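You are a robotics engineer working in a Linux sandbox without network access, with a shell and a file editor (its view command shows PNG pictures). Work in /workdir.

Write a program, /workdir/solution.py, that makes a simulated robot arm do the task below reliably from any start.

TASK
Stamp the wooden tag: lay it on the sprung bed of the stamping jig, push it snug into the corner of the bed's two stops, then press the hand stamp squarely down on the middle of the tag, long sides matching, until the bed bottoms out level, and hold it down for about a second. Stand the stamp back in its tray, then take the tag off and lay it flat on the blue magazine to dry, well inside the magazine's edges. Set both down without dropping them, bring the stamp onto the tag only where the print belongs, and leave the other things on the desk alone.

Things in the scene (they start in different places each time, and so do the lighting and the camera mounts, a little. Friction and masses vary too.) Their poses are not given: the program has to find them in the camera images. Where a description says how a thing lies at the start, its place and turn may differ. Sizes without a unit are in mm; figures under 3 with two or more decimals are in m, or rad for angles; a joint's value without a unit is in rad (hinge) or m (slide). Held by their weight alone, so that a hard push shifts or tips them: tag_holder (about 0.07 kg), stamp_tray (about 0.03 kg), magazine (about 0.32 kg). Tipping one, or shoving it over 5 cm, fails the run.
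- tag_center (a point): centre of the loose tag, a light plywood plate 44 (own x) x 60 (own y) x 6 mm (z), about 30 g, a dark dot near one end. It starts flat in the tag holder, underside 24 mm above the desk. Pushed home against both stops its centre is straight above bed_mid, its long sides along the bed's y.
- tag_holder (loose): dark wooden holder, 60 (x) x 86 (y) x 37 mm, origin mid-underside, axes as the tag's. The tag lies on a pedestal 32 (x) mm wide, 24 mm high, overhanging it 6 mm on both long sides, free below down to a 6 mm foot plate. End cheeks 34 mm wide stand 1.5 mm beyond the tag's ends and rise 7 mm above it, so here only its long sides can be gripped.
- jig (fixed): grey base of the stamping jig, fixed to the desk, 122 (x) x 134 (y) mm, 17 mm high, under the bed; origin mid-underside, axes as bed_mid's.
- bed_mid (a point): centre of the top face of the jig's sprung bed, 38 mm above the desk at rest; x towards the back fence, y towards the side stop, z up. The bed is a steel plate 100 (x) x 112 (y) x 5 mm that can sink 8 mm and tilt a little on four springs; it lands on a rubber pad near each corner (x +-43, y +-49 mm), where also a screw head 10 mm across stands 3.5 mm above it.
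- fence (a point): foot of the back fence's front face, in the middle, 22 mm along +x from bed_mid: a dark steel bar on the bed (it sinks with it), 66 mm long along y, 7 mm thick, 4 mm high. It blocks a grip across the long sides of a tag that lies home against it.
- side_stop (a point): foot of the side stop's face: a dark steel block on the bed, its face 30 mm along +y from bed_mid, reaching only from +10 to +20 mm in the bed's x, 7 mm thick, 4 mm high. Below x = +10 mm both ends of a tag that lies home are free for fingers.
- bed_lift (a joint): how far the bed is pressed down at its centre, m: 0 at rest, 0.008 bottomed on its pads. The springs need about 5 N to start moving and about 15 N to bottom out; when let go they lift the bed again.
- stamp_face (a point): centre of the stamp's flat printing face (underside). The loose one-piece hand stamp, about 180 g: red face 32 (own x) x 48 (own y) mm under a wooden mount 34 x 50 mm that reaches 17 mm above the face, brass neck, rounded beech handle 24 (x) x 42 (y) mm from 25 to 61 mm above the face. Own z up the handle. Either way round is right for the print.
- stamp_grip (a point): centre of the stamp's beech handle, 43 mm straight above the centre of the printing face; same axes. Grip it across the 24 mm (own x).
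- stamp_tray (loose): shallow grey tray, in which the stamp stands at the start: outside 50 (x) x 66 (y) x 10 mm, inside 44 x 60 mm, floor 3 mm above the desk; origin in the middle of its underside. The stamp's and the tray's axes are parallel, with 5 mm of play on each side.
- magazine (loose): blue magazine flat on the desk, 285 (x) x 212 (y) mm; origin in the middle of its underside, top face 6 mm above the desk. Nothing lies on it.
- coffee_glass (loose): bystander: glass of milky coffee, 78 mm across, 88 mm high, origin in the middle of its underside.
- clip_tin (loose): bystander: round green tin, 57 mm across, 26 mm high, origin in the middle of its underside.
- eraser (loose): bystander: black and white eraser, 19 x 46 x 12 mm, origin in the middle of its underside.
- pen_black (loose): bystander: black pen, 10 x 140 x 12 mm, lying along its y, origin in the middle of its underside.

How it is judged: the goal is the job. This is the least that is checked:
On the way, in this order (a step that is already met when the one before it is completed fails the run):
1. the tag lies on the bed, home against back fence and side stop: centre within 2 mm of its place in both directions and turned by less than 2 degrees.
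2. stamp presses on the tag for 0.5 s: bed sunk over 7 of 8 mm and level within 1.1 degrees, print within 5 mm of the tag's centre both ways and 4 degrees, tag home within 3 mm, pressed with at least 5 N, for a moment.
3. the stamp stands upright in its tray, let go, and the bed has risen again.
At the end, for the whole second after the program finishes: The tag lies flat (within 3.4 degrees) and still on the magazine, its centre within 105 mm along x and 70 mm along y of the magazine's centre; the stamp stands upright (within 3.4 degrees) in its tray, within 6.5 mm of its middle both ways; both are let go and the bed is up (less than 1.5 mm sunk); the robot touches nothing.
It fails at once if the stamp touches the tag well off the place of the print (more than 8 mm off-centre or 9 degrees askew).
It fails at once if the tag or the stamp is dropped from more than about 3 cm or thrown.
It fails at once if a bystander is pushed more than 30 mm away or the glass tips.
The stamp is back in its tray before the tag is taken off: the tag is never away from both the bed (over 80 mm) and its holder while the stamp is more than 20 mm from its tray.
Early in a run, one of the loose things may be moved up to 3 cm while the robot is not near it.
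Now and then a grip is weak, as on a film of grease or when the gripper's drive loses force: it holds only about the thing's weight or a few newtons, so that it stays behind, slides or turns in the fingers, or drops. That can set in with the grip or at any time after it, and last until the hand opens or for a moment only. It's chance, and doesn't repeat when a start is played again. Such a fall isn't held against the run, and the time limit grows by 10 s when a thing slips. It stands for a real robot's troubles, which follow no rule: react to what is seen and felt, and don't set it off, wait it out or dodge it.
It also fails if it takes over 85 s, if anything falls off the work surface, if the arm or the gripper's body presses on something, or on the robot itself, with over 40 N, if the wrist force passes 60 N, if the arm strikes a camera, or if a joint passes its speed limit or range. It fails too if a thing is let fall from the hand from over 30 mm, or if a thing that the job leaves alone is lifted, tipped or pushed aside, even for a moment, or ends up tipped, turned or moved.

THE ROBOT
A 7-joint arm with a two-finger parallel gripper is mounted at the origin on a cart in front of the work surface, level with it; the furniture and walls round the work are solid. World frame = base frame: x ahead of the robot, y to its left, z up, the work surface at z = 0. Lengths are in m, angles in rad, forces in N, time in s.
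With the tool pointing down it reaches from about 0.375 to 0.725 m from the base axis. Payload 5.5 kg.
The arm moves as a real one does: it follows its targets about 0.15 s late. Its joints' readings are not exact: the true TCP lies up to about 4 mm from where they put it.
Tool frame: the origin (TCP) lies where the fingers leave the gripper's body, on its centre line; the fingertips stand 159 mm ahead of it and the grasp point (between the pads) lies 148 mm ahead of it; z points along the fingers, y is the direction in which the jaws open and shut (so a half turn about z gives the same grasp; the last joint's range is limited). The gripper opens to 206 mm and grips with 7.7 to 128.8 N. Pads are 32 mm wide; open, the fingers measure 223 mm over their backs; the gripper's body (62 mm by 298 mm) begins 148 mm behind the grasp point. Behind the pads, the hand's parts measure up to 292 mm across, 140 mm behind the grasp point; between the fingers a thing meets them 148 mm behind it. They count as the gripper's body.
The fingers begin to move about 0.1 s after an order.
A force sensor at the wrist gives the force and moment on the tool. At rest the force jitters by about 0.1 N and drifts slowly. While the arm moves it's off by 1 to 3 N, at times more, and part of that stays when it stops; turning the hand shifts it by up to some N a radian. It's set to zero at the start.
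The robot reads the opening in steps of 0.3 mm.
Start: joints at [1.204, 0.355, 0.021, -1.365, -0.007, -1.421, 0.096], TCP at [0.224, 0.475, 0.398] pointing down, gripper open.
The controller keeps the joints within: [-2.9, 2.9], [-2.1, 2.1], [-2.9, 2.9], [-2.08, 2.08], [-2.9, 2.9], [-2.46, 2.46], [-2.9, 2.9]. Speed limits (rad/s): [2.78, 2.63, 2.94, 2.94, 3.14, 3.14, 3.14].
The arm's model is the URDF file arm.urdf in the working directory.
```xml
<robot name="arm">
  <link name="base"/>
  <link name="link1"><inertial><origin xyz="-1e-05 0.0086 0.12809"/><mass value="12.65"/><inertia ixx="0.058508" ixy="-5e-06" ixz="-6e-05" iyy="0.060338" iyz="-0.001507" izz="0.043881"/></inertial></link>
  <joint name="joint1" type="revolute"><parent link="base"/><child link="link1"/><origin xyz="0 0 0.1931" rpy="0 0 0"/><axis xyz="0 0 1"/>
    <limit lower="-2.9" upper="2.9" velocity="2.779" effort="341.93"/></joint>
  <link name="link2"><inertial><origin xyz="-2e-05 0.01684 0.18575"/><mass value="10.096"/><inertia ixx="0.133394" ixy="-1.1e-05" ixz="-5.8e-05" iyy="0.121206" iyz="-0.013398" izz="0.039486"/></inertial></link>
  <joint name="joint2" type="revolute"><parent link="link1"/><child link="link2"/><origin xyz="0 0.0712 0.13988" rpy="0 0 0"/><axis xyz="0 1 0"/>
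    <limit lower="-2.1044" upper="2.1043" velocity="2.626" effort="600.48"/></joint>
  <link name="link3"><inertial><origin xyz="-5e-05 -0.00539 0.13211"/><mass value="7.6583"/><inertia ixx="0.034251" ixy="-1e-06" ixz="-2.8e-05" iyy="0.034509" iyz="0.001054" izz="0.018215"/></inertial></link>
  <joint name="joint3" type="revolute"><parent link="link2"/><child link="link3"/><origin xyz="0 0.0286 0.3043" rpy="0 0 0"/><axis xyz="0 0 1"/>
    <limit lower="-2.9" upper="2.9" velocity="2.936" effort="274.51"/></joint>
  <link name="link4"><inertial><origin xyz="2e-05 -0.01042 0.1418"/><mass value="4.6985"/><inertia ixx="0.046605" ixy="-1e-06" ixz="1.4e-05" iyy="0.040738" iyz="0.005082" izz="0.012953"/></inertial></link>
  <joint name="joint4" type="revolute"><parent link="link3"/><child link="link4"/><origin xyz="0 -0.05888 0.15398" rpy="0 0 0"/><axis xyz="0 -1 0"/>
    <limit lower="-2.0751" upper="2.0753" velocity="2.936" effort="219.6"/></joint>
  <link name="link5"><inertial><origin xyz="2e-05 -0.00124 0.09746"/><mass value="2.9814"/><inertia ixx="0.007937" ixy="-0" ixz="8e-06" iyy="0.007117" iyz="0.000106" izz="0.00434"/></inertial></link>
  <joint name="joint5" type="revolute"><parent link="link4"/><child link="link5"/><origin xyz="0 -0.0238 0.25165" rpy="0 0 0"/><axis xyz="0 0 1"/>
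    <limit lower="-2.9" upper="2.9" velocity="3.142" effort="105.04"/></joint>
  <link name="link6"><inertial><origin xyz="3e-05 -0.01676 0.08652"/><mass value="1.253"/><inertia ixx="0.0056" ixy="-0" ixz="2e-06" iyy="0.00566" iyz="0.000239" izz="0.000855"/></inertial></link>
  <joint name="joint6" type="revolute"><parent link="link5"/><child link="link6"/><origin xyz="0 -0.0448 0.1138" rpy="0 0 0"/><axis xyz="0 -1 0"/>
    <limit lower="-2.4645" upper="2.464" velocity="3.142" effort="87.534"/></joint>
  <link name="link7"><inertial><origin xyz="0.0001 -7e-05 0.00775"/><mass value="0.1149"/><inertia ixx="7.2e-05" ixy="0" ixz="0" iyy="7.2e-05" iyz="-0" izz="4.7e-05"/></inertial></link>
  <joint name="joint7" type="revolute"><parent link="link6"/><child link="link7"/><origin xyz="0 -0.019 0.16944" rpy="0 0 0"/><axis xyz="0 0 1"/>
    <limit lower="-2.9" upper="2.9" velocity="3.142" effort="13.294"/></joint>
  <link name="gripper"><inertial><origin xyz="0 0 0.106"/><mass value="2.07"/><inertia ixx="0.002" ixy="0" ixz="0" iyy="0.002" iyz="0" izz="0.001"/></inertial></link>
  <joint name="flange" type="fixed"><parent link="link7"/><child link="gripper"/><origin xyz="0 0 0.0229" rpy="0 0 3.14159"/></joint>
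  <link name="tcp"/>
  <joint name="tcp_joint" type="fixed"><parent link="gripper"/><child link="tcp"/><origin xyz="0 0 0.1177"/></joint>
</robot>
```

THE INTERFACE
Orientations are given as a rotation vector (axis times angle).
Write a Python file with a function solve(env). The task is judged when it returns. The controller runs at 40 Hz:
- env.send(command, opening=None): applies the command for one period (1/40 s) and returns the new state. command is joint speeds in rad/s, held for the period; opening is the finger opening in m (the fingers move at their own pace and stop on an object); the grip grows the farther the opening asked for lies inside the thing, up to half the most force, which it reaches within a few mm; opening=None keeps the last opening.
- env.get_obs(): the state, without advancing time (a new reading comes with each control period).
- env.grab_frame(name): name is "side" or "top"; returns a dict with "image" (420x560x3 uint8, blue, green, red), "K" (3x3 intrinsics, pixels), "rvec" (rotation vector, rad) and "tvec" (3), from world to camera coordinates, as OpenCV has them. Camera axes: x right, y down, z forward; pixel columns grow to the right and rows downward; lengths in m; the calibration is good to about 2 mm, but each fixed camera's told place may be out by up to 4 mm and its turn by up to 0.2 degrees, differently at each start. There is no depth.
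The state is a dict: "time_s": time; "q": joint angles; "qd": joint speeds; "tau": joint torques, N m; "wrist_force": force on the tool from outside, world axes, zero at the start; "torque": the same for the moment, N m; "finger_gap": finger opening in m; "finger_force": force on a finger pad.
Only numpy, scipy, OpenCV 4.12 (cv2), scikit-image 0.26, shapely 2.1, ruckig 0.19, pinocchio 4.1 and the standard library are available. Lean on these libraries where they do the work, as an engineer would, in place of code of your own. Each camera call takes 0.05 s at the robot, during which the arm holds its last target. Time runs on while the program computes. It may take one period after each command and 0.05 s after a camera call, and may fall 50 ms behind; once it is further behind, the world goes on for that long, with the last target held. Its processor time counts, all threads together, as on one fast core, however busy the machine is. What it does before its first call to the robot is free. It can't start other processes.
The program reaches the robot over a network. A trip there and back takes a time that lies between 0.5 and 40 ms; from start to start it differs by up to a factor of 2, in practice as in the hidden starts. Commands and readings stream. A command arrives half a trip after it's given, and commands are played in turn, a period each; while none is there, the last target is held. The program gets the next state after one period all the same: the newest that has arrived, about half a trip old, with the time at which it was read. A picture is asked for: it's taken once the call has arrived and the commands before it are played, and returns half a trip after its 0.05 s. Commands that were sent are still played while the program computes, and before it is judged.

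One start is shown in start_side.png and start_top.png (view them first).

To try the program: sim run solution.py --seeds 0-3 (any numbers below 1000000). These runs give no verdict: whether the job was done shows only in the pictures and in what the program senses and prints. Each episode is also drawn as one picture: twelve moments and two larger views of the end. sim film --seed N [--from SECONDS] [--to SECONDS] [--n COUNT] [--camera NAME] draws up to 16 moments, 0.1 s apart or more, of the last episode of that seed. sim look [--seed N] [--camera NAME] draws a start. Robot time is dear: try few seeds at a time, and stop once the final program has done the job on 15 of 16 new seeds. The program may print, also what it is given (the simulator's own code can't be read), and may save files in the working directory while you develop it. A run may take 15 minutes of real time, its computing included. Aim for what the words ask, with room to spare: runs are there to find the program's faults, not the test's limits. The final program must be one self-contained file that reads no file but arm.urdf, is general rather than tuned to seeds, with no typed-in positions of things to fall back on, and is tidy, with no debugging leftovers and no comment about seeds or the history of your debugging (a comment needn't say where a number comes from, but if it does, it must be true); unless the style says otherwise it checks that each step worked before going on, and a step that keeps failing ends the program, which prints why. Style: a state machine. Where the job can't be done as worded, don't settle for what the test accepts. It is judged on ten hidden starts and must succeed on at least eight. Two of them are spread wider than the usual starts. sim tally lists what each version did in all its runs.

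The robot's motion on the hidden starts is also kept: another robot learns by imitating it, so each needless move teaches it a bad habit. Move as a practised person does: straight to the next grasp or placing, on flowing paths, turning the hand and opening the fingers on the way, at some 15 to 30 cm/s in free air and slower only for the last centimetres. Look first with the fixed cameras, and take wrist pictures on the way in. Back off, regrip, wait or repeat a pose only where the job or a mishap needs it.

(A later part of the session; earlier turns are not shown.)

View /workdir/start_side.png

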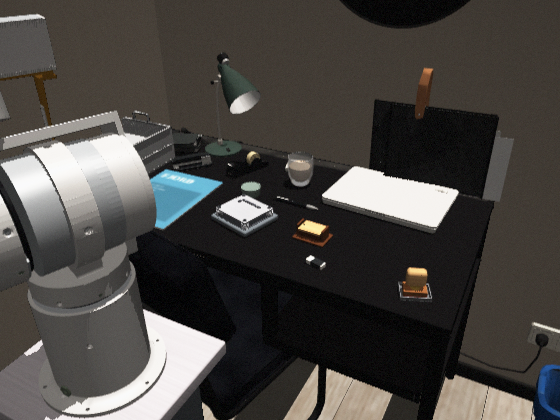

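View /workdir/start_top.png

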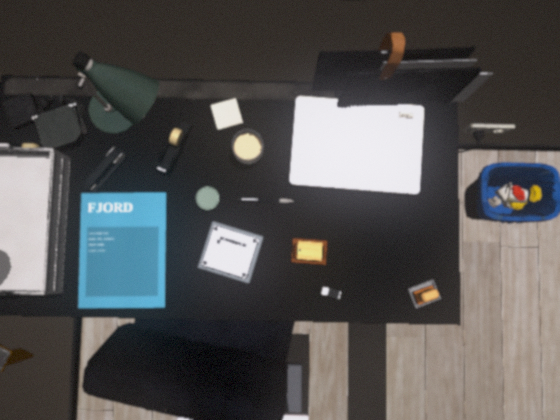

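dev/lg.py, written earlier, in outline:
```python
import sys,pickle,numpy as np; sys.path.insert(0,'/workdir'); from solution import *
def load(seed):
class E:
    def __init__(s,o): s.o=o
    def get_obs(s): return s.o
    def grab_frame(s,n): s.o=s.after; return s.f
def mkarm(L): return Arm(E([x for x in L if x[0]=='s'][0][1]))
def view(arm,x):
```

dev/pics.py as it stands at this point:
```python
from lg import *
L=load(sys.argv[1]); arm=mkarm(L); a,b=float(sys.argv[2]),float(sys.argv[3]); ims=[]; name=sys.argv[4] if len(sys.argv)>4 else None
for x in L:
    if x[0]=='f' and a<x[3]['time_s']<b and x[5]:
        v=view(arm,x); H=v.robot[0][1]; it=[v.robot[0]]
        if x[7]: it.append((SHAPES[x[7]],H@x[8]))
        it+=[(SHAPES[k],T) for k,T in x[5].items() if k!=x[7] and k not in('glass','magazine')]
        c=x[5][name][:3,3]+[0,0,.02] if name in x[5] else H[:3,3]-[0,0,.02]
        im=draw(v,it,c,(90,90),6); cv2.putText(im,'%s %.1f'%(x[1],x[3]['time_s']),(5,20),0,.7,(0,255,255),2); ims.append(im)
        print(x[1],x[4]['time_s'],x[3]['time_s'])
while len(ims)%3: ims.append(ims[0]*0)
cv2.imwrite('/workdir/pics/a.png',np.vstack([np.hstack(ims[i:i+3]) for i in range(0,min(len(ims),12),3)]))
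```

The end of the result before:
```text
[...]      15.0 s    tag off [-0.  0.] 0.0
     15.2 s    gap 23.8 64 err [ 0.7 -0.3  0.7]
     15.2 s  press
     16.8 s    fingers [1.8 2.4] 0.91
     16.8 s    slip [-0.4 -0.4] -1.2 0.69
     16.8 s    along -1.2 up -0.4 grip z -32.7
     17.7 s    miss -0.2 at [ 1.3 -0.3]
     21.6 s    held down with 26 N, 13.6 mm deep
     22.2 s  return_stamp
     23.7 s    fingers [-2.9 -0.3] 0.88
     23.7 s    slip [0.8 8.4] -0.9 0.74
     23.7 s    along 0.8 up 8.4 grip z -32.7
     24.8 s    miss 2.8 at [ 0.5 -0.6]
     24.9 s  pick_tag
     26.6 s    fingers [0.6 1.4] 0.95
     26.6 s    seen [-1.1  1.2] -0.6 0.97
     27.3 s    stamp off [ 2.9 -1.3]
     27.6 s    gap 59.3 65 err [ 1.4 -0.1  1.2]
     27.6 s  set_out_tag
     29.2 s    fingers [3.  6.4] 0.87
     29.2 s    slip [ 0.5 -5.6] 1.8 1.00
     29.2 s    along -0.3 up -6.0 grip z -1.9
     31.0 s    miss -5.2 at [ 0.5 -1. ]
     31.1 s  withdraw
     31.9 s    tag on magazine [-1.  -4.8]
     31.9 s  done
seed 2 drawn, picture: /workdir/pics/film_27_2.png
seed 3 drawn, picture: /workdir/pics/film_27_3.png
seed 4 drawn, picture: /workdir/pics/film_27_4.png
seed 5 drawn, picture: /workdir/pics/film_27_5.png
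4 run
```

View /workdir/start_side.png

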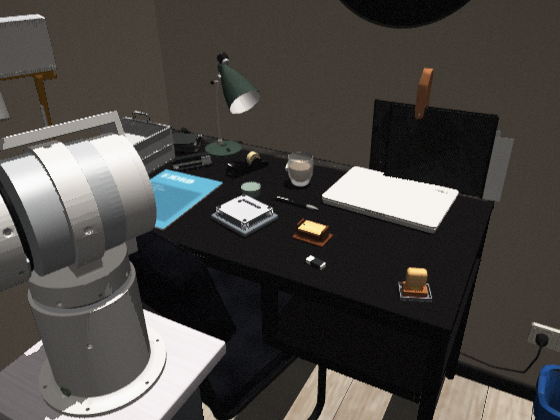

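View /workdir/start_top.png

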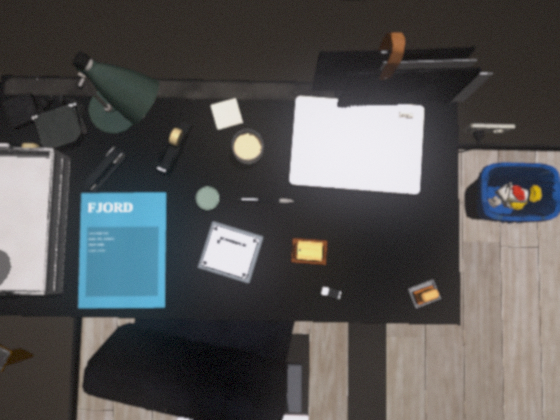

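```bash
cd /workdir/dev && grep -n "^seed [23]" all.txt | tail -4; python3 - <<'E'
from lg import *
for seed in (2,3,5):
    L=load(seed); arm=mkarm(L)
    P=[x for x in L if x[0]=='f'][-1][5]
    print(seed,{k:(np.round(v[:2,3],3).tolist(),round(yaw_of(v)/DEG)) for k,v in P.items()})
    S=[x for x in L if x[0]=='s']
    for x in S[-70::6]+S[-1:]:
        o=x[1]; H=arm.hand_pose(o['q']); print('%.2f'%o['time_s'],H[:3,3]*1e3,'%.0f'%(yaw_of(H)/DEG),o['wrist_force'],np.round(o['torque'],2).tolist(),'%.1f'%(o['finger_gap']*1e3))
E
```

View /workdir/pics/film_27_3.png

```text
342:seed 2: stopped at 40.02 s: the force at the wrist passed 60 N (40.02 s, 0.22 s of it while the program computed)
409:seed 3: stopped at 26.37 s: the force at the wrist passed 60 N (26.37 s, 0.2 s of it while the program computed)
566:seed 2 drawn, picture: /workdir/pics/film_27_2.png
567:seed 3 drawn, picture: /workdir/pics/film_27_3.png
2 {'jig': ([0.496, -0.086], -10), 'tag': ([0.492, -0.086], -11), 'holder': ([0.489, -0.459], -2), 'stamp': ([0.486, -0.29], -25), 'tray': ([0.485, -0.289], -25), 'magazine': ([0.544, 0.31], -83), 'glass': ([0.756, -0.01], 0)}
38.23 [513.4 105.7  73.7] -135 [-2.5 -1.5  1.3] [0.01, 0.02, -0.01] 59.0
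38.38 [519.8 150.8  73.9] -143 [-1.9 -0.3  0.4] [0.01, 0.01, -0.01] 59.0
38.53 [526.1 195.8  74. ] -151 [-2.4  0.8 -1. ] [0.01, -0.0, -0.02] 59.0
38.68 [532.5 240.8  73.9] -159 [-2.9  0.5 -1. ] [0.02, 0.01, -0.01] 59.0
38.83 [540.  284.   69.2] -166 [-1.7  1.6 -0.9] [0.15, -0.03, -0.01] 59.0
39.03 [540.1 314.   46.2] -171 [-3.2  0.8  0.3] [0.09, 0.03, -0.0] 59.0
39.18 [543.7 321.4  27.7] -173 [-2.3  1.9 -0.6] [0.13, -0.08, -0.01] 59.0
39.33 [543.5 320.1  13.2] -173 [-2.5 -0.  -1.8] [0.02, -0.0, -0.01] 59.0
39.48 [542.9 319.1   9.7] -173 [-2.6  0.2 -0.3] [0.01, -0.01, -0.0] 59.0
39.63 [544.1 319.7   9.2] -173 [-2.3  0.3 -0.3] [0.01, -0.02, -0.0] 59.0
39.78 [543.9 319.4   7.4] -173 [-2.3  0.5 -0.3] [0.02, -0.03, -0.01] 59.0
39.93 [543.6 319.2   6.3] -173 [-8.7  2.  29.4] [0.51, 1.18, 0.03] 59.0
40.01 [542.3 318.6   6.1] -173 [-61.8  -5.4  76.8] [-1.46, 14.22, 0.13] 64.3
3 {'jig': ([0.493, -0.055], 6), 'tag': ([0.49, -0.054], 6), 'holder': ([0.486, -0.472], -18), 'stamp': ([0.599, -0.235], 11), 'tray': ([0.598, -0.234], 11), 'magazine': ([0.571, 0.29], -87), 'glass': ([0.795, -0.031], 0)}
24.58 [479.3 -59.2  38.7] -84 [ 0.4 -1.2 -2.5] [-0.04, 0.0, -0.01] 59.3
24.73 [476.9 -58.8  53.1] -84 [-0.3 -2.1 -0.7] [-0.05, 0.07, -0.03] 59.3
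24.88 [484.7 -53.3  68.8] -82 [ 0.5 -2.8  1.8] [-0.2, -0.02, -0.03] 59.3
25.03 [489.9 -32.   72.5] -77 [ 0.9 -2.2  0.7] [-0.19, 0.09, -0.01] 59.3
25.18 [499.3   5.   73.4] -67 [ 2.  -1.4  0.3] [-0.09, 0.05, -0.01] 59.3
25.33 [511.1  49.1  73.5] -56 [ 0.7 -0.6  0.8] [-0.0, 0.02, -0.01] 59.3
25.48 [522.5  93.3  73.5] -45 [ 0.4 -1.6  0.5] [-0.02, 0.02, -0.0] 59.3
25.63 [533.9 137.1  73.7] -34 [ 1.1 -0.5 -0.1] [-0.02, 0.02, 0.01] 59.3
25.78 [545.3 180.8  73.9] -23 [-0.3 -0.1  0.7] [-0.02, 0.02, 0.01] 59.3
25.93 [557.4 224.4  72.8] -12 [ 0.1 -0.2  0. ] [0.02, 0.02, 0.0] 59.3
26.13 [568.7 269.   55.8] -1 [ 1.3  4.3 -0.6] [0.29, -0.1, 0.02] 59.3
26.28 [569.3 279.4  37.2] 2 [-1.   1.5 -0.8] [0.06, 0.11, 0.0] 59.3
26.36 [570.2 280.6  28.1] 3 [-14.3   3.3  81.2] [0.07, 7.25, -0.23] 59.3
5 {'jig': ([0.531, 0.092], -7), 'tag': ([0.51, 0.309], 88), 'holder': ([0.558, -0.438], 4), 'stamp': ([0.604, -0.186], 16), 'tray': ([0.603, -0.185], 16), 'magazine': ([0.509, 0.309], 88), 'glass': ([0.813, -0.034], 0)}
30.16 [510.  318.   12.1] -2 [-0.6 -0.7 -0.3] [-0.04, 0.04, 0.01] 59.8
30.31 [510.  318.1  11. ] -2 [-0.6 -0.5 -0. ] [-0.03, 0.03, -0.0] 59.8
30.46 [510.  318.    9.9] -2 [-0.6 -0.3  0.1] [-0.03, 0.02, -0.0] 59.8
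30.61 [510.  318.    8.8] -2 [-0.5 -0.4  0.3] [-0.03, 0.04, 0.01] 59.8
30.76 [510.  318.    7.8] -2 [-0.6 -0.4  0.6] [-0.03, 0.07, 0.0] 59.8
30.91 [510.  318.    6.7] -2 [-0.7 -0.6  0.6] [-0.03, 0.07, 0.0] 59.8
31.06 [510.6 318.1   6.2] -1 [-0.9 -0.5 13.7] [-0.04, -0.31, 0.01] 60.1
31.21 [510.5 318.3   6.2] -1 [-5.8 -0.7 20.4] [-0.1, 0.7, -0.04] 76.5
31.36 [510.4 318.3   6.2] -1 [-1.3  3.3 17.5] [1.11, -0.49, 0.13] 79.8
31.51 [505.4 314.3  13.9] -1 [-1.6 -1.8 -2.7] [-0.1, 0.12, 0.0] 80.1
31.66 [508.7 316.   41.4] -2 [-0.2 -1.3 -1.1] [-0.0, -0.01, 0.0] 80.1
31.81 [511.5 317.6  65.9] -2 [-0.7 -0.5  1.2] [-0.03, 0.03, 0.0] 80.1
31.88 [511.9 317.7  72.5] -1 [-0.7 -0.4  1.6] [-0.03, 0.02, 0.0] 80.1
```

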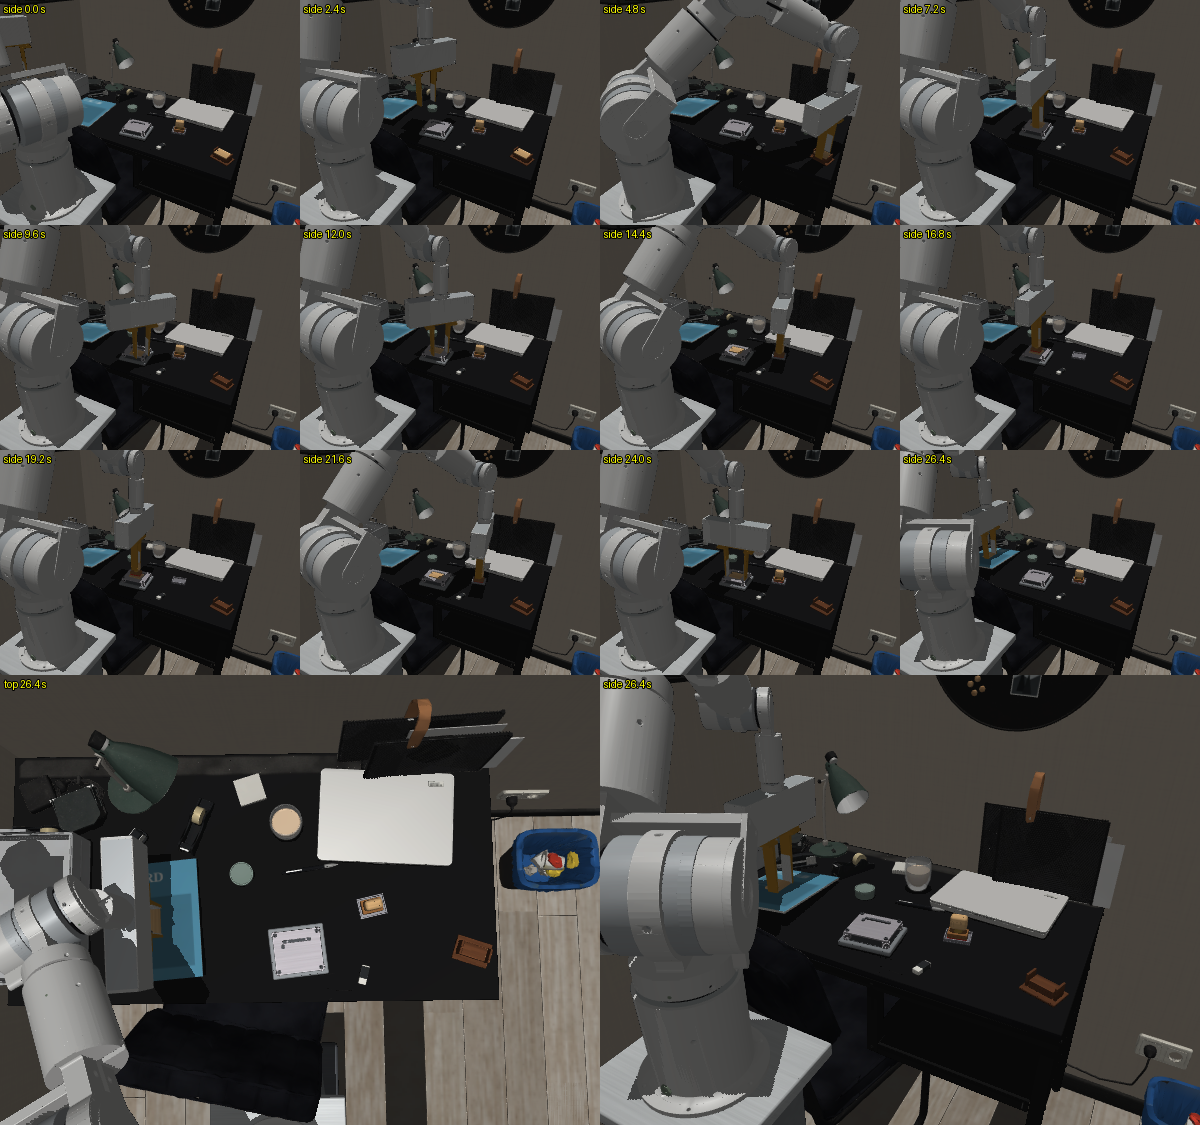

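```bash
cd /workdir/dev && python3 - <<'E'
from lg import *
np.set_printoptions(precision=2)
for seed,t0,t1 in ((3,26.1,27),(2,39.7,41),(5,30.9,31.5),(5,10.8,12.3)):
    L=load(seed); arm=mkarm(L); print(seed)
    for x in [x for x in L if x[0]=='s' and t0<x[1]['time_s']<t1][::(1 if t1-t0<1.4 else 5)]:
        o=x[1]; H=arm.hand_pose(o['q']); print('%.3f'%o['time_s'],x[2][:3]*1e3,H[:3,3]*1e3,o['wrist_force'],o['torque'],'%.1f'%(o['finger_gap']*1e3),'%.0f'%o['finger_force'])
E
cd ..; sim film --seed 3 --from 25.9 --to 26.4 --n 4 --camera side; python3 dev/pics.py 3 25 27 2>&1 | tail -3
```

```text
3
26.108 [569.21 274.3   38.87] [568.7  265.83  58.97] [ 0.46  4.66 -0.86] [ 0.31 -0.14  0.03] 59.3 64
26.133 [569.79 276.34  34.79] [568.67 269.04  55.82] [ 1.34  4.34 -0.58] [ 0.29 -0.1   0.02] 59.3 64
26.158 [570.24 277.73  30.79] [568.21 271.44  52.76] [ 0.49  2.23 -0.08] [ 0.18 -0.01  0.01] 59.3 64
26.183 [570.58 278.47  26.95] [567.79 273.38  49.8 ] [-0.21  1.89 -0.4 ] [0.08 0.08 0.  ] 59.3 64
26.208 [570.83 278.66  23.36] [567.65 275.06  46.81] [ 0.01  1.02 -0.63] [0.04 0.07 0.01] 59.3 64
26.233 [571.   278.48  20.1 ] [567.88 276.69  43.71] [-0.83  1.31  0.47] [0.06 0.08 0.01] 59.3 64
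26.258 [571.1  278.06  17.23] [568.39 278.09  40.47] [-0.34  1.23  0.64] [0.06 0.07 0.01] 59.3 64
26.283 [571.16 277.57  14.84] [569.25 279.4   37.2 ] [-0.95  1.49 -0.78] [0.06 0.11 0.  ] 59.3 64
26.308 [571.19 277.15  12.95] [570.37 280.49  33.96] [ 0.69  1.23 -0.53] [ 0.1  -0.    0.01] 59.3 64
26.333 [571.2  276.92  11.55] [570.76 280.82  30.88] [-26.6   -7.58  65.31] [-2.92 10.63 -0.  ] 59.3 82
26.358 [571.2  276.92  25.08] [570.2  280.57  28.13] [-14.26   3.29  81.16] [ 0.07  7.25 -0.23] 59.3 98
2
39.708 [543.28 318.06   5.71] [544.22 319.75   8.41] [-2.26  0.36 -0.22] [ 0.03 -0.03 -0.01] 59.0 64
39.733 [543.28 318.06   5.53] [544.15 319.68   8.06] [-2.52  0.33 -0.1 ] [ 0.03 -0.03 -0.01] 59.0 64
39.758 [543.28 318.06   5.36] [544.04 319.58   7.74] [-2.52  0.61 -0.36] [ 0.03 -0.03 -0.01] 59.0 64
39.783 [543.28 318.06   5.18] [543.9  319.43   7.36] [-2.28  0.49 -0.31] [ 0.02 -0.03 -0.01] 59.0 64
39.808 [543.28 318.06   5.01] [543.79 319.33   7.02] [-2.57  0.5  -0.01] [ 0.02 -0.02 -0.  ] 59.0 64
39.833 [543.28 318.06   4.83] [543.68 319.27   6.68] [-2.47  0.46 -0.43] [ 0.02 -0.02 -0.01] 59.0 64
39.858 [543.28 318.06   4.66] [543.6  319.21   6.39] [-3.34  0.65  8.69] [ 0.1  -0.01 -0.01] 59.0 64
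39.883 [543.28 318.06   5.87] [543.61 319.18   6.28] [-7.54  1.18 28.07] [0.23 1.   0.02] 59.0 70
39.908 [543.28 318.06   6.39] [543.63 319.15   6.27] [-8.77  1.87 29.46] [0.5  1.18 0.03] 59.0 72
39.933 [543.28 318.06   6.39] [543.64 319.21   6.28] [-8.69  1.97 29.41] [0.51 1.18 0.03] 59.0 72
39.958 [543.28 318.06   6.39] [543.6  319.15   6.24] [-8.73  1.94 29.47] [0.51 1.18 0.03] 59.0 72
39.983 [543.28 318.06   6.39] [543.33 319.07   6.17] [-30.12  -3.45  42.11] [-0.92  6.49  0.01] 60.7 21
40.008 [543.28 318.06   6.39] [542.3  318.6    6.13] [-61.76  -5.42  76.8 ] [-1.46 14.22  0.13] 64.3 38
5
30.908 [509.5  317.63   5.32] [509.98 318.02   6.74] [-0.7  -0.56  0.55] [-0.03  0.07  0.  ] 59.8 6
30.933 [509.5  317.63   5.14] [509.98 318.     6.57] [-0.87 -0.63  0.46] [-0.03  0.06  0.  ] 59.8 6
30.958 [509.5  317.63   4.97] [510.01 318.     6.41] [-0.79 -0.5   0.52] [-0.03  0.05 -0.01] 59.8 6
30.983 [509.5  317.63   4.79] [510.09 318.04   6.27] [-1.06 -0.7  12.67] [-0.07 -0.23 -0.  ] 59.8 11
31.008 [509.5  317.63   5.83] [510.25 318.06   6.21] [-1.45 -0.9  17.69] [-0.09 -0.35  0.  ] 59.8 12
31.033 [509.5  317.63   6.27] [510.51 318.08   6.21] [-0.97 -0.76 15.67] [-0.07 -0.34 -0.  ] 60.1 10
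31.058 [509.5  317.63   6.27] [510.65 318.09   6.23] [-0.9  -0.47 13.66] [-0.04 -0.31  0.01] 60.1 8
31.083 [509.5  317.63   6.27] [510.65 318.09   6.24] [-0.95 -0.42 13.39] [-0.02 -0.34 -0.  ] 60.1 8
31.108 [509.5  317.63   6.27] [510.54 318.08   6.2 ] [-8.45 -1.55 19.85] [-0.19  1.26 -0.01] 61.8 10
31.133 [509.5  317.63   6.29] [510.6  318.13   6.23] [-4.88 -0.37 16.72] [ 0.    0.62 -0.02] 65.4 8
31.158 [509.5  317.63   6.38] [510.54 318.16   6.21] [-6.12 -0.64 18.92] [-0.09  0.76 -0.03] 70.4 9
31.183 [509.5  317.63   6.62] [510.54 318.23   6.22] [-5.26 -0.65 19.46] [-0.05  0.66 -0.03] 74.2 10
31.208 [509.5  317.63   7.11] [510.5  318.29   6.22] [-5.83 -0.67 20.41] [-0.1   0.7  -0.04] 76.5 10
31.233 [509.5  317.63   7.9 ] [510.54 318.28   6.23] [-6.21 -0.77 21.35] [-0.09  0.77 -0.05] 77.8 11
31.258 [509.5  317.63   9.08] [510.51 318.32   6.19] [-6.42 -0.78 21.89] [-0.1   0.79 -0.05] 78.7 11
31.283 [509.5  317.63  10.74] [510.51 318.35   6.22] [-6.33 -0.61 21.91] [-0.07  0.79 -0.05] 79.2 11
31.308 [509.5  317.63  12.89] [510.5  318.3    6.21] [-6.41 -0.53 22.07] [-0.05  0.8  -0.04] 79.5 11
31.333 [509.5  317.63  15.54] [510.5  318.33   6.21] [-6.28 -0.39 22.01] [-0.02  0.77 -0.04] 79.8 11
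31.358 [509.5  317.63  18.67] [510.41 318.31   6.23] [-1.33  3.35 17.53] [ 1.11 -0.49  0.13] 79.8 9
31.383 [509.5  317.63  22.24] [510.19 318.07   6.33] [2.03 0.99 1.57] [ 0.39 -0.58  0.04] 79.8 1
31.408 [509.5  317.63  26.15] [509.45 317.54   6.74] [ 0.64  0.22 -1.72] [ 0.03 -0.08  0.01] 80.1 0
31.433 [509.5  317.63  30.34] [508.32 316.67   7.51] [-0.48  0.22 -2.36] [0.02 0.01 0.  ] 80.1 0
31.458 [509.5  317.63  34.71] [507.1  315.69   8.88] [-0.44 -1.07 -2.54] [-0.06  0.01  0.01] 80.1 0
31.483 [509.5  317.63  39.2 ] [506.1  314.83  11.  ] [-1.08 -1.01 -3.28] [-0.07  0.12  0.01] 80.1 0
5
10.825 [507.79  64.83  37.55] [505.49  64.79  37.61] [-0.56 -0.29  2.11] [-0.15  0.49 -0.  ] 50.1 1
10.950 [509.4   64.87  37.55] [507.46  65.19  37.53] [-1.55 -0.52  2.81] [-0.16  0.72  0.02] 50.1 1
11.075 [510.65  64.81  37.55] [509.39  65.64  37.74] [-0.13 -0.11  1.59] [-0.08  0.35  0.01] 50.1 1
11.200 [511.9   64.7   37.55] [511.05  65.98  37.93] [ 0.88 -0.12  0.  ] [-0.04  0.03 -0.01] 50.1 0
11.325 [513.14  64.56  37.55] [512.21  66.23  37.91] [ 0.94 -0.14  0.06] [-0.04  0.01 -0.01] 50.1 0
11.450 [513.16  65.76  37.55] [512.84  66.27  37.82] [-2.57  0.73  2.15] [0.23 0.99 0.07] 50.1 2
11.575 [512.87  67.32  37.55] [512.97  66.19  37.69] [-4.67  0.96  3.94] [0.36 1.69 0.14] 50.1 3
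11.700 [513.03  68.56  37.55] [512.98  66.25  37.69] [-5.1   0.68  4.15] [0.29 1.78 0.17] 50.1 3
11.825 [513.19  69.8   37.55] [512.96  66.47  37.78] [-3.63 -4.12  4.09] [-1.11  1.26  0.08] 50.1 3
11.950 [513.35  71.04  37.55] [513.21  67.47  37.9 ] [-3.69 -3.19  3.  ] [-0.89  1.3   0.12] 50.1 3
12.075 [513.51  72.28  37.55] [513.22  68.53  37.82] [-3.5  -6.56  4.76] [-1.97  1.27  0.1 ] 50.1 5
12.200 [513.67  73.52  37.55] [513.17  69.32  37.79] [-4.23 -7.86  5.24] [-2.24  1.53  0.15] 50.1 5
picture: /workdir/pics/part_2_3.png
side 26.0333 26.0833
```

View /workdir/pics/part_2_3.png

View /workdir/pics/a.png

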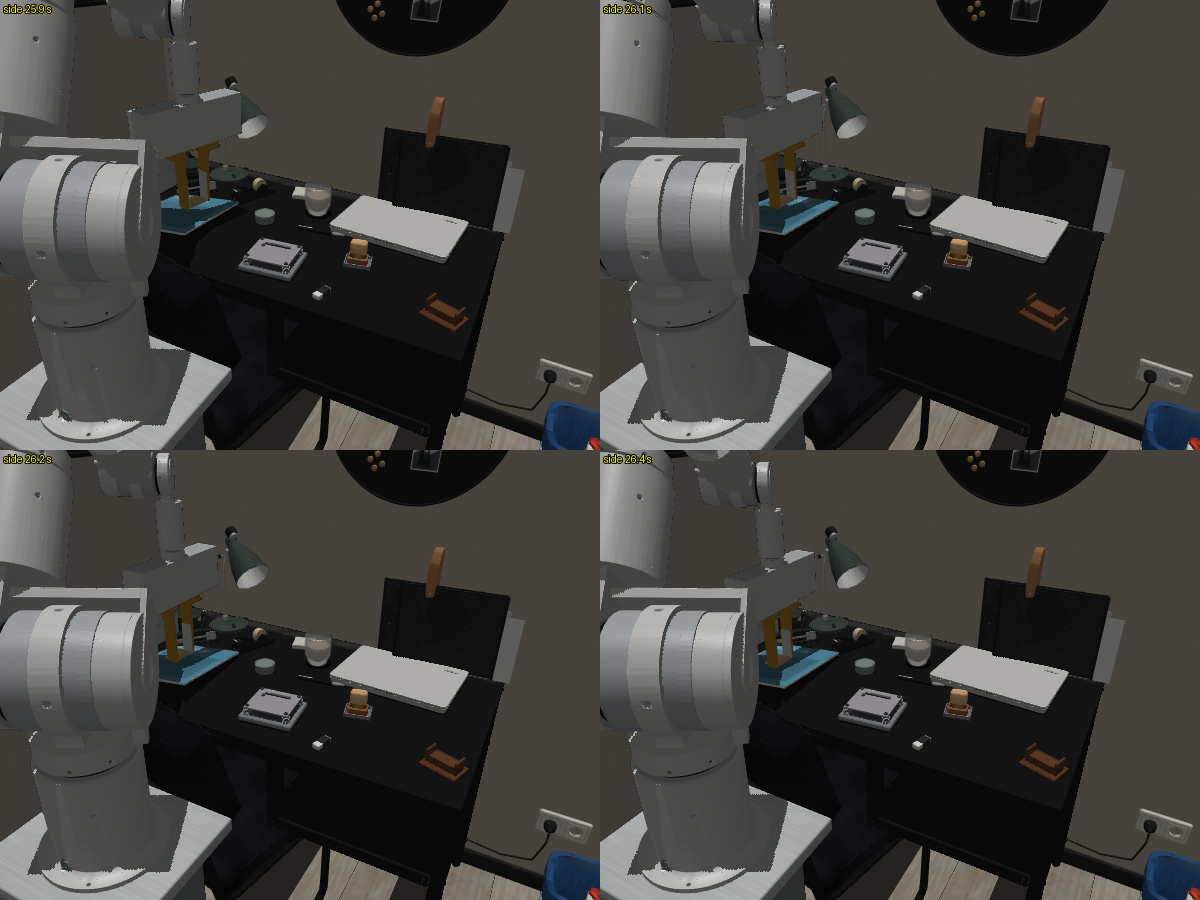

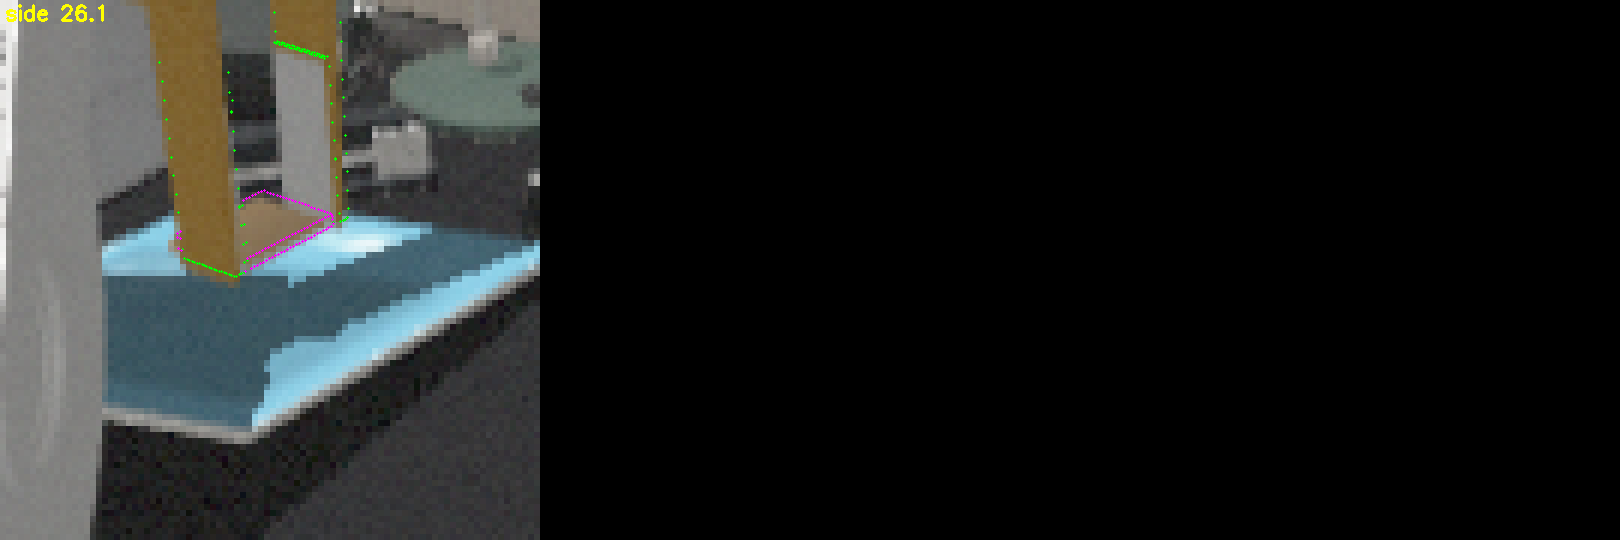

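```bash
cd /workdir/dev && python3 - <<'E'
from lg import *
L=load(3); arm=mkarm(L); ims=[]
F=[x for x in L if x[0]=='f']
M=F[-1][5]['magazine']; print(M[:3,3], F[-1][5]['jig'][:3,3])
for x in F:
    v=view(arm,x)
    if x[1]=='top' or x is F[1] or x is F[3]:
        im=draw(v,[(SHAPES['magazine'],M)],M[:3,3],(150,150),3); cv2.putText(im,'%s %.1f'%(x[1],x[3]['time_s']),(5,20),0,.7,(0,255,255),2); ims.append(im)
while len(ims)%4: ims.append(ims[0]*0)
cv2.imwrite('/workdir/pics/a.png',np.vstack([np.hstack(ims[i:i+4]) for i in range(0,len(ims),4)]))
E
sed -n 342,445p all.txt; grep -n "seed 3" all.txt
```

View /workdir/pics/a.png

```text
[ 0.6  0.3 -0. ] [ 0.5 -0.1 -0. ]
seed 2: stopped at 40.02 s: the force at the wrist passed 60 N (40.02 s, 0.22 s of it while the program computed)
  peaks (forces smoothed over 0.04 s; joint_speed as a share of its limit): {'wrist_N': 67.81, 'joint_speed': 0.64}
  printed:
      0.0 s  survey
    LOG 5917595
      0.1 s  pick_tag
      4.0 s    fingers [6.  4.5] 0.69
      4.0 s    seen [-0.8 -0.2] -0.7 1.00
      4.9 s    gap 43.5 64 err [ 0.8 -0.3  0.9]
      4.9 s  lay_tag
      5.4 s    the tag has slipped out of the fingers
      5.6 s  find_tag
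      5.7 s  pick_tag
      6.0 s    fingers [-0.4 -0.8] 0.71
      6.0 s    seen [-1.3 -0.1] -0.1 1.00
      7.0 s    gap 43.5 64 err [ 0.7 -0.3  0.8]
      7.0 s  lay_tag
      8.8 s    fingers [3.3 2.3] 0.91
      8.8 s    slip [-0.1 -3. ] -0.3 0.99
      8.8 s    along -0.1 up -3.0 grip z 0.7
      9.9 s    miss -2.7 at [0.7 0.2]
     10.0 s  push_home
     13.2 s    force [ 3.2 12.3]
     13.4 s    stops felt [0.3 1.5] mm
     13.4 s  pick_stamp
     14.7 s    fingers [-3.2  1. ] 0.91
     14.7 s    seen [-0.1 -0. ] -0.1 0.89
     15.6 s    tag off [-1.9  0.2] -3.9
     15.6 s    the tag is not home
     15.6 s  find_tag
     15.7 s  push_home
     18.8 s    force [ 3.6 11. ]
     18.9 s    stops felt [-3.2  0.2] mm
     18.9 s  pick_stamp
     20.2 s    fingers [-5.7  2.5] 0.93
     20.2 s    seen [-1.2 -0.9] -0.0 0.88
     21.1 s    tag off [-0.9 -0.7] -3.0
     21.1 s    the tag is not home
     21.1 s  find_tag
     21.2 s  push_home
     24.3 s    force [3.9 9.1]
     24.5 s    stops felt [-4.4 -0. ] mm
     24.5 s  pick_stamp
     25.7 s    fingers [-10.1   2.2] 0.94
     25.7 s    seen [-1.2 -0.9] -0.4 0.88
     26.7 s    tag off [ 0.2 -0.7] -1.1
     26.9 s    gap 23.8 64 err [ 0.7 -0.4  0.7]
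     26.9 s  press
     28.3 s    fingers [-10.9  -0.6] 0.92
     28.3 s    slip [-0.7  2. ] -0.4 0.80
     28.3 s    along -0.7 up 2.0 grip z -32.7
     29.0 s    miss 1.7 at [ 1.7 -1. ]
     31.3 s    held down with 27 N, 7.8 mm deep
     31.8 s  return_stamp
     33.0 s    fingers [-8.4  3.1] 0.90
     33.0 s    slip [ 0.6 -2. ] -1.0 0.80
     33.0 s    along 0.6 up -2.0 grip z -30.7
     34.1 s    miss 2.0 at [ 0.7 -0.3]
     34.3 s  pick_tag
     35.8 s    fingers [-8.6  2.6] 0.96
     35.8 s    seen [-0.1  0. ] -0.1 0.95
     36.6 s    stamp off [-4.7 -0.2]
     36.9 s    gap 59.0 65 err [ 1.5 -0.1  1.2]
     36.9 s  set_out_tag
     38.9 s    fingers [-8.1  9.7] 0.46
     39.9 s    miss 1.2 at [-1.   0.5]
     40.0 s  withdraw
seed 3: stopped at 26.37 s: the force at the wrist passed 60 N (26.37 s, 0.2 s of it while the program computed)
  peaks (forces smoothed over 0.04 s; joint_speed as a share of its limit): {'wrist_N': 66.23, 'joint_speed': 0.59}
  printed:
      0.0 s  survey
    LOG 4886929
      0.1 s  pick_tag
      4.0 s    fingers [4.8 0. ] 0.93
      4.0 s    seen [-0.  -0.1] 0.0 0.97
      4.9 s    gap 43.5 64 err [ 1.1 -0.6  1.1]
      4.9 s  lay_tag
      6.9 s    fingers [-0.3  2.4] 0.89
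      6.9 s    slip [ 0.9 -2.8] 0.2 0.89
      6.9 s    along 0.9 up -2.8 grip z 0.4
      8.0 s    miss -2.6 at [ 0.6 -0.2]
      8.1 s  push_home
     11.4 s    force [ 3.4 11.8]
     11.6 s    stops felt [0.4 2.3] mm
     11.6 s  pick_stamp
     12.8 s    fingers [-1.5  1.4] 0.88
     12.8 s    seen [0. 0.] -0.0 0.88
     13.8 s    tag off [-0.9  0.9] -2.3
     14.1 s    gap 23.8 64 err [0.8 0.  0.7]
     14.1 s  press
     15.4 s    fingers [-3.2 -0.7] 0.90
     15.4 s    slip [-0.9  2.2] -1.8 0.79
     15.4 s    along -1.6 up 2.3 grip z -32.7
     16.2 s    miss 2.0 at [ 1.9 -1.2]
     18.5 s    held down with 27 N, 7.9 mm deep
     18.9 s  return_stamp
     20.2 s    fingers [-5.3 -0.2] 0.71
     20.2 s    slip [0.4 1.1] -0.8 0.79
     20.2 s    along 0.4 up 1.1 grip z -30.4
     21.3 s    miss 2.3 at [ 0.7 -0.5]
     21.5 s  pick_tag
     23.3 s    fingers [0.2 2.2] 0.94
     23.3 s    seen [-1.  -0.6] -2.1 0.92
     24.0 s    stamp off [1.3 0.7]
289:seed 3: ran (30.06 s, 0.23 s of it while the program computed)
340:seed 3 drawn, picture: /workdir/pics/film_23_3.png
409:seed 3: stopped at 26.37 s: the force at the wrist passed 60 N (26.37 s, 0.2 s of it while the program computed)
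567:seed 3 drawn, picture: /workdir/pics/film_27_3.png
```

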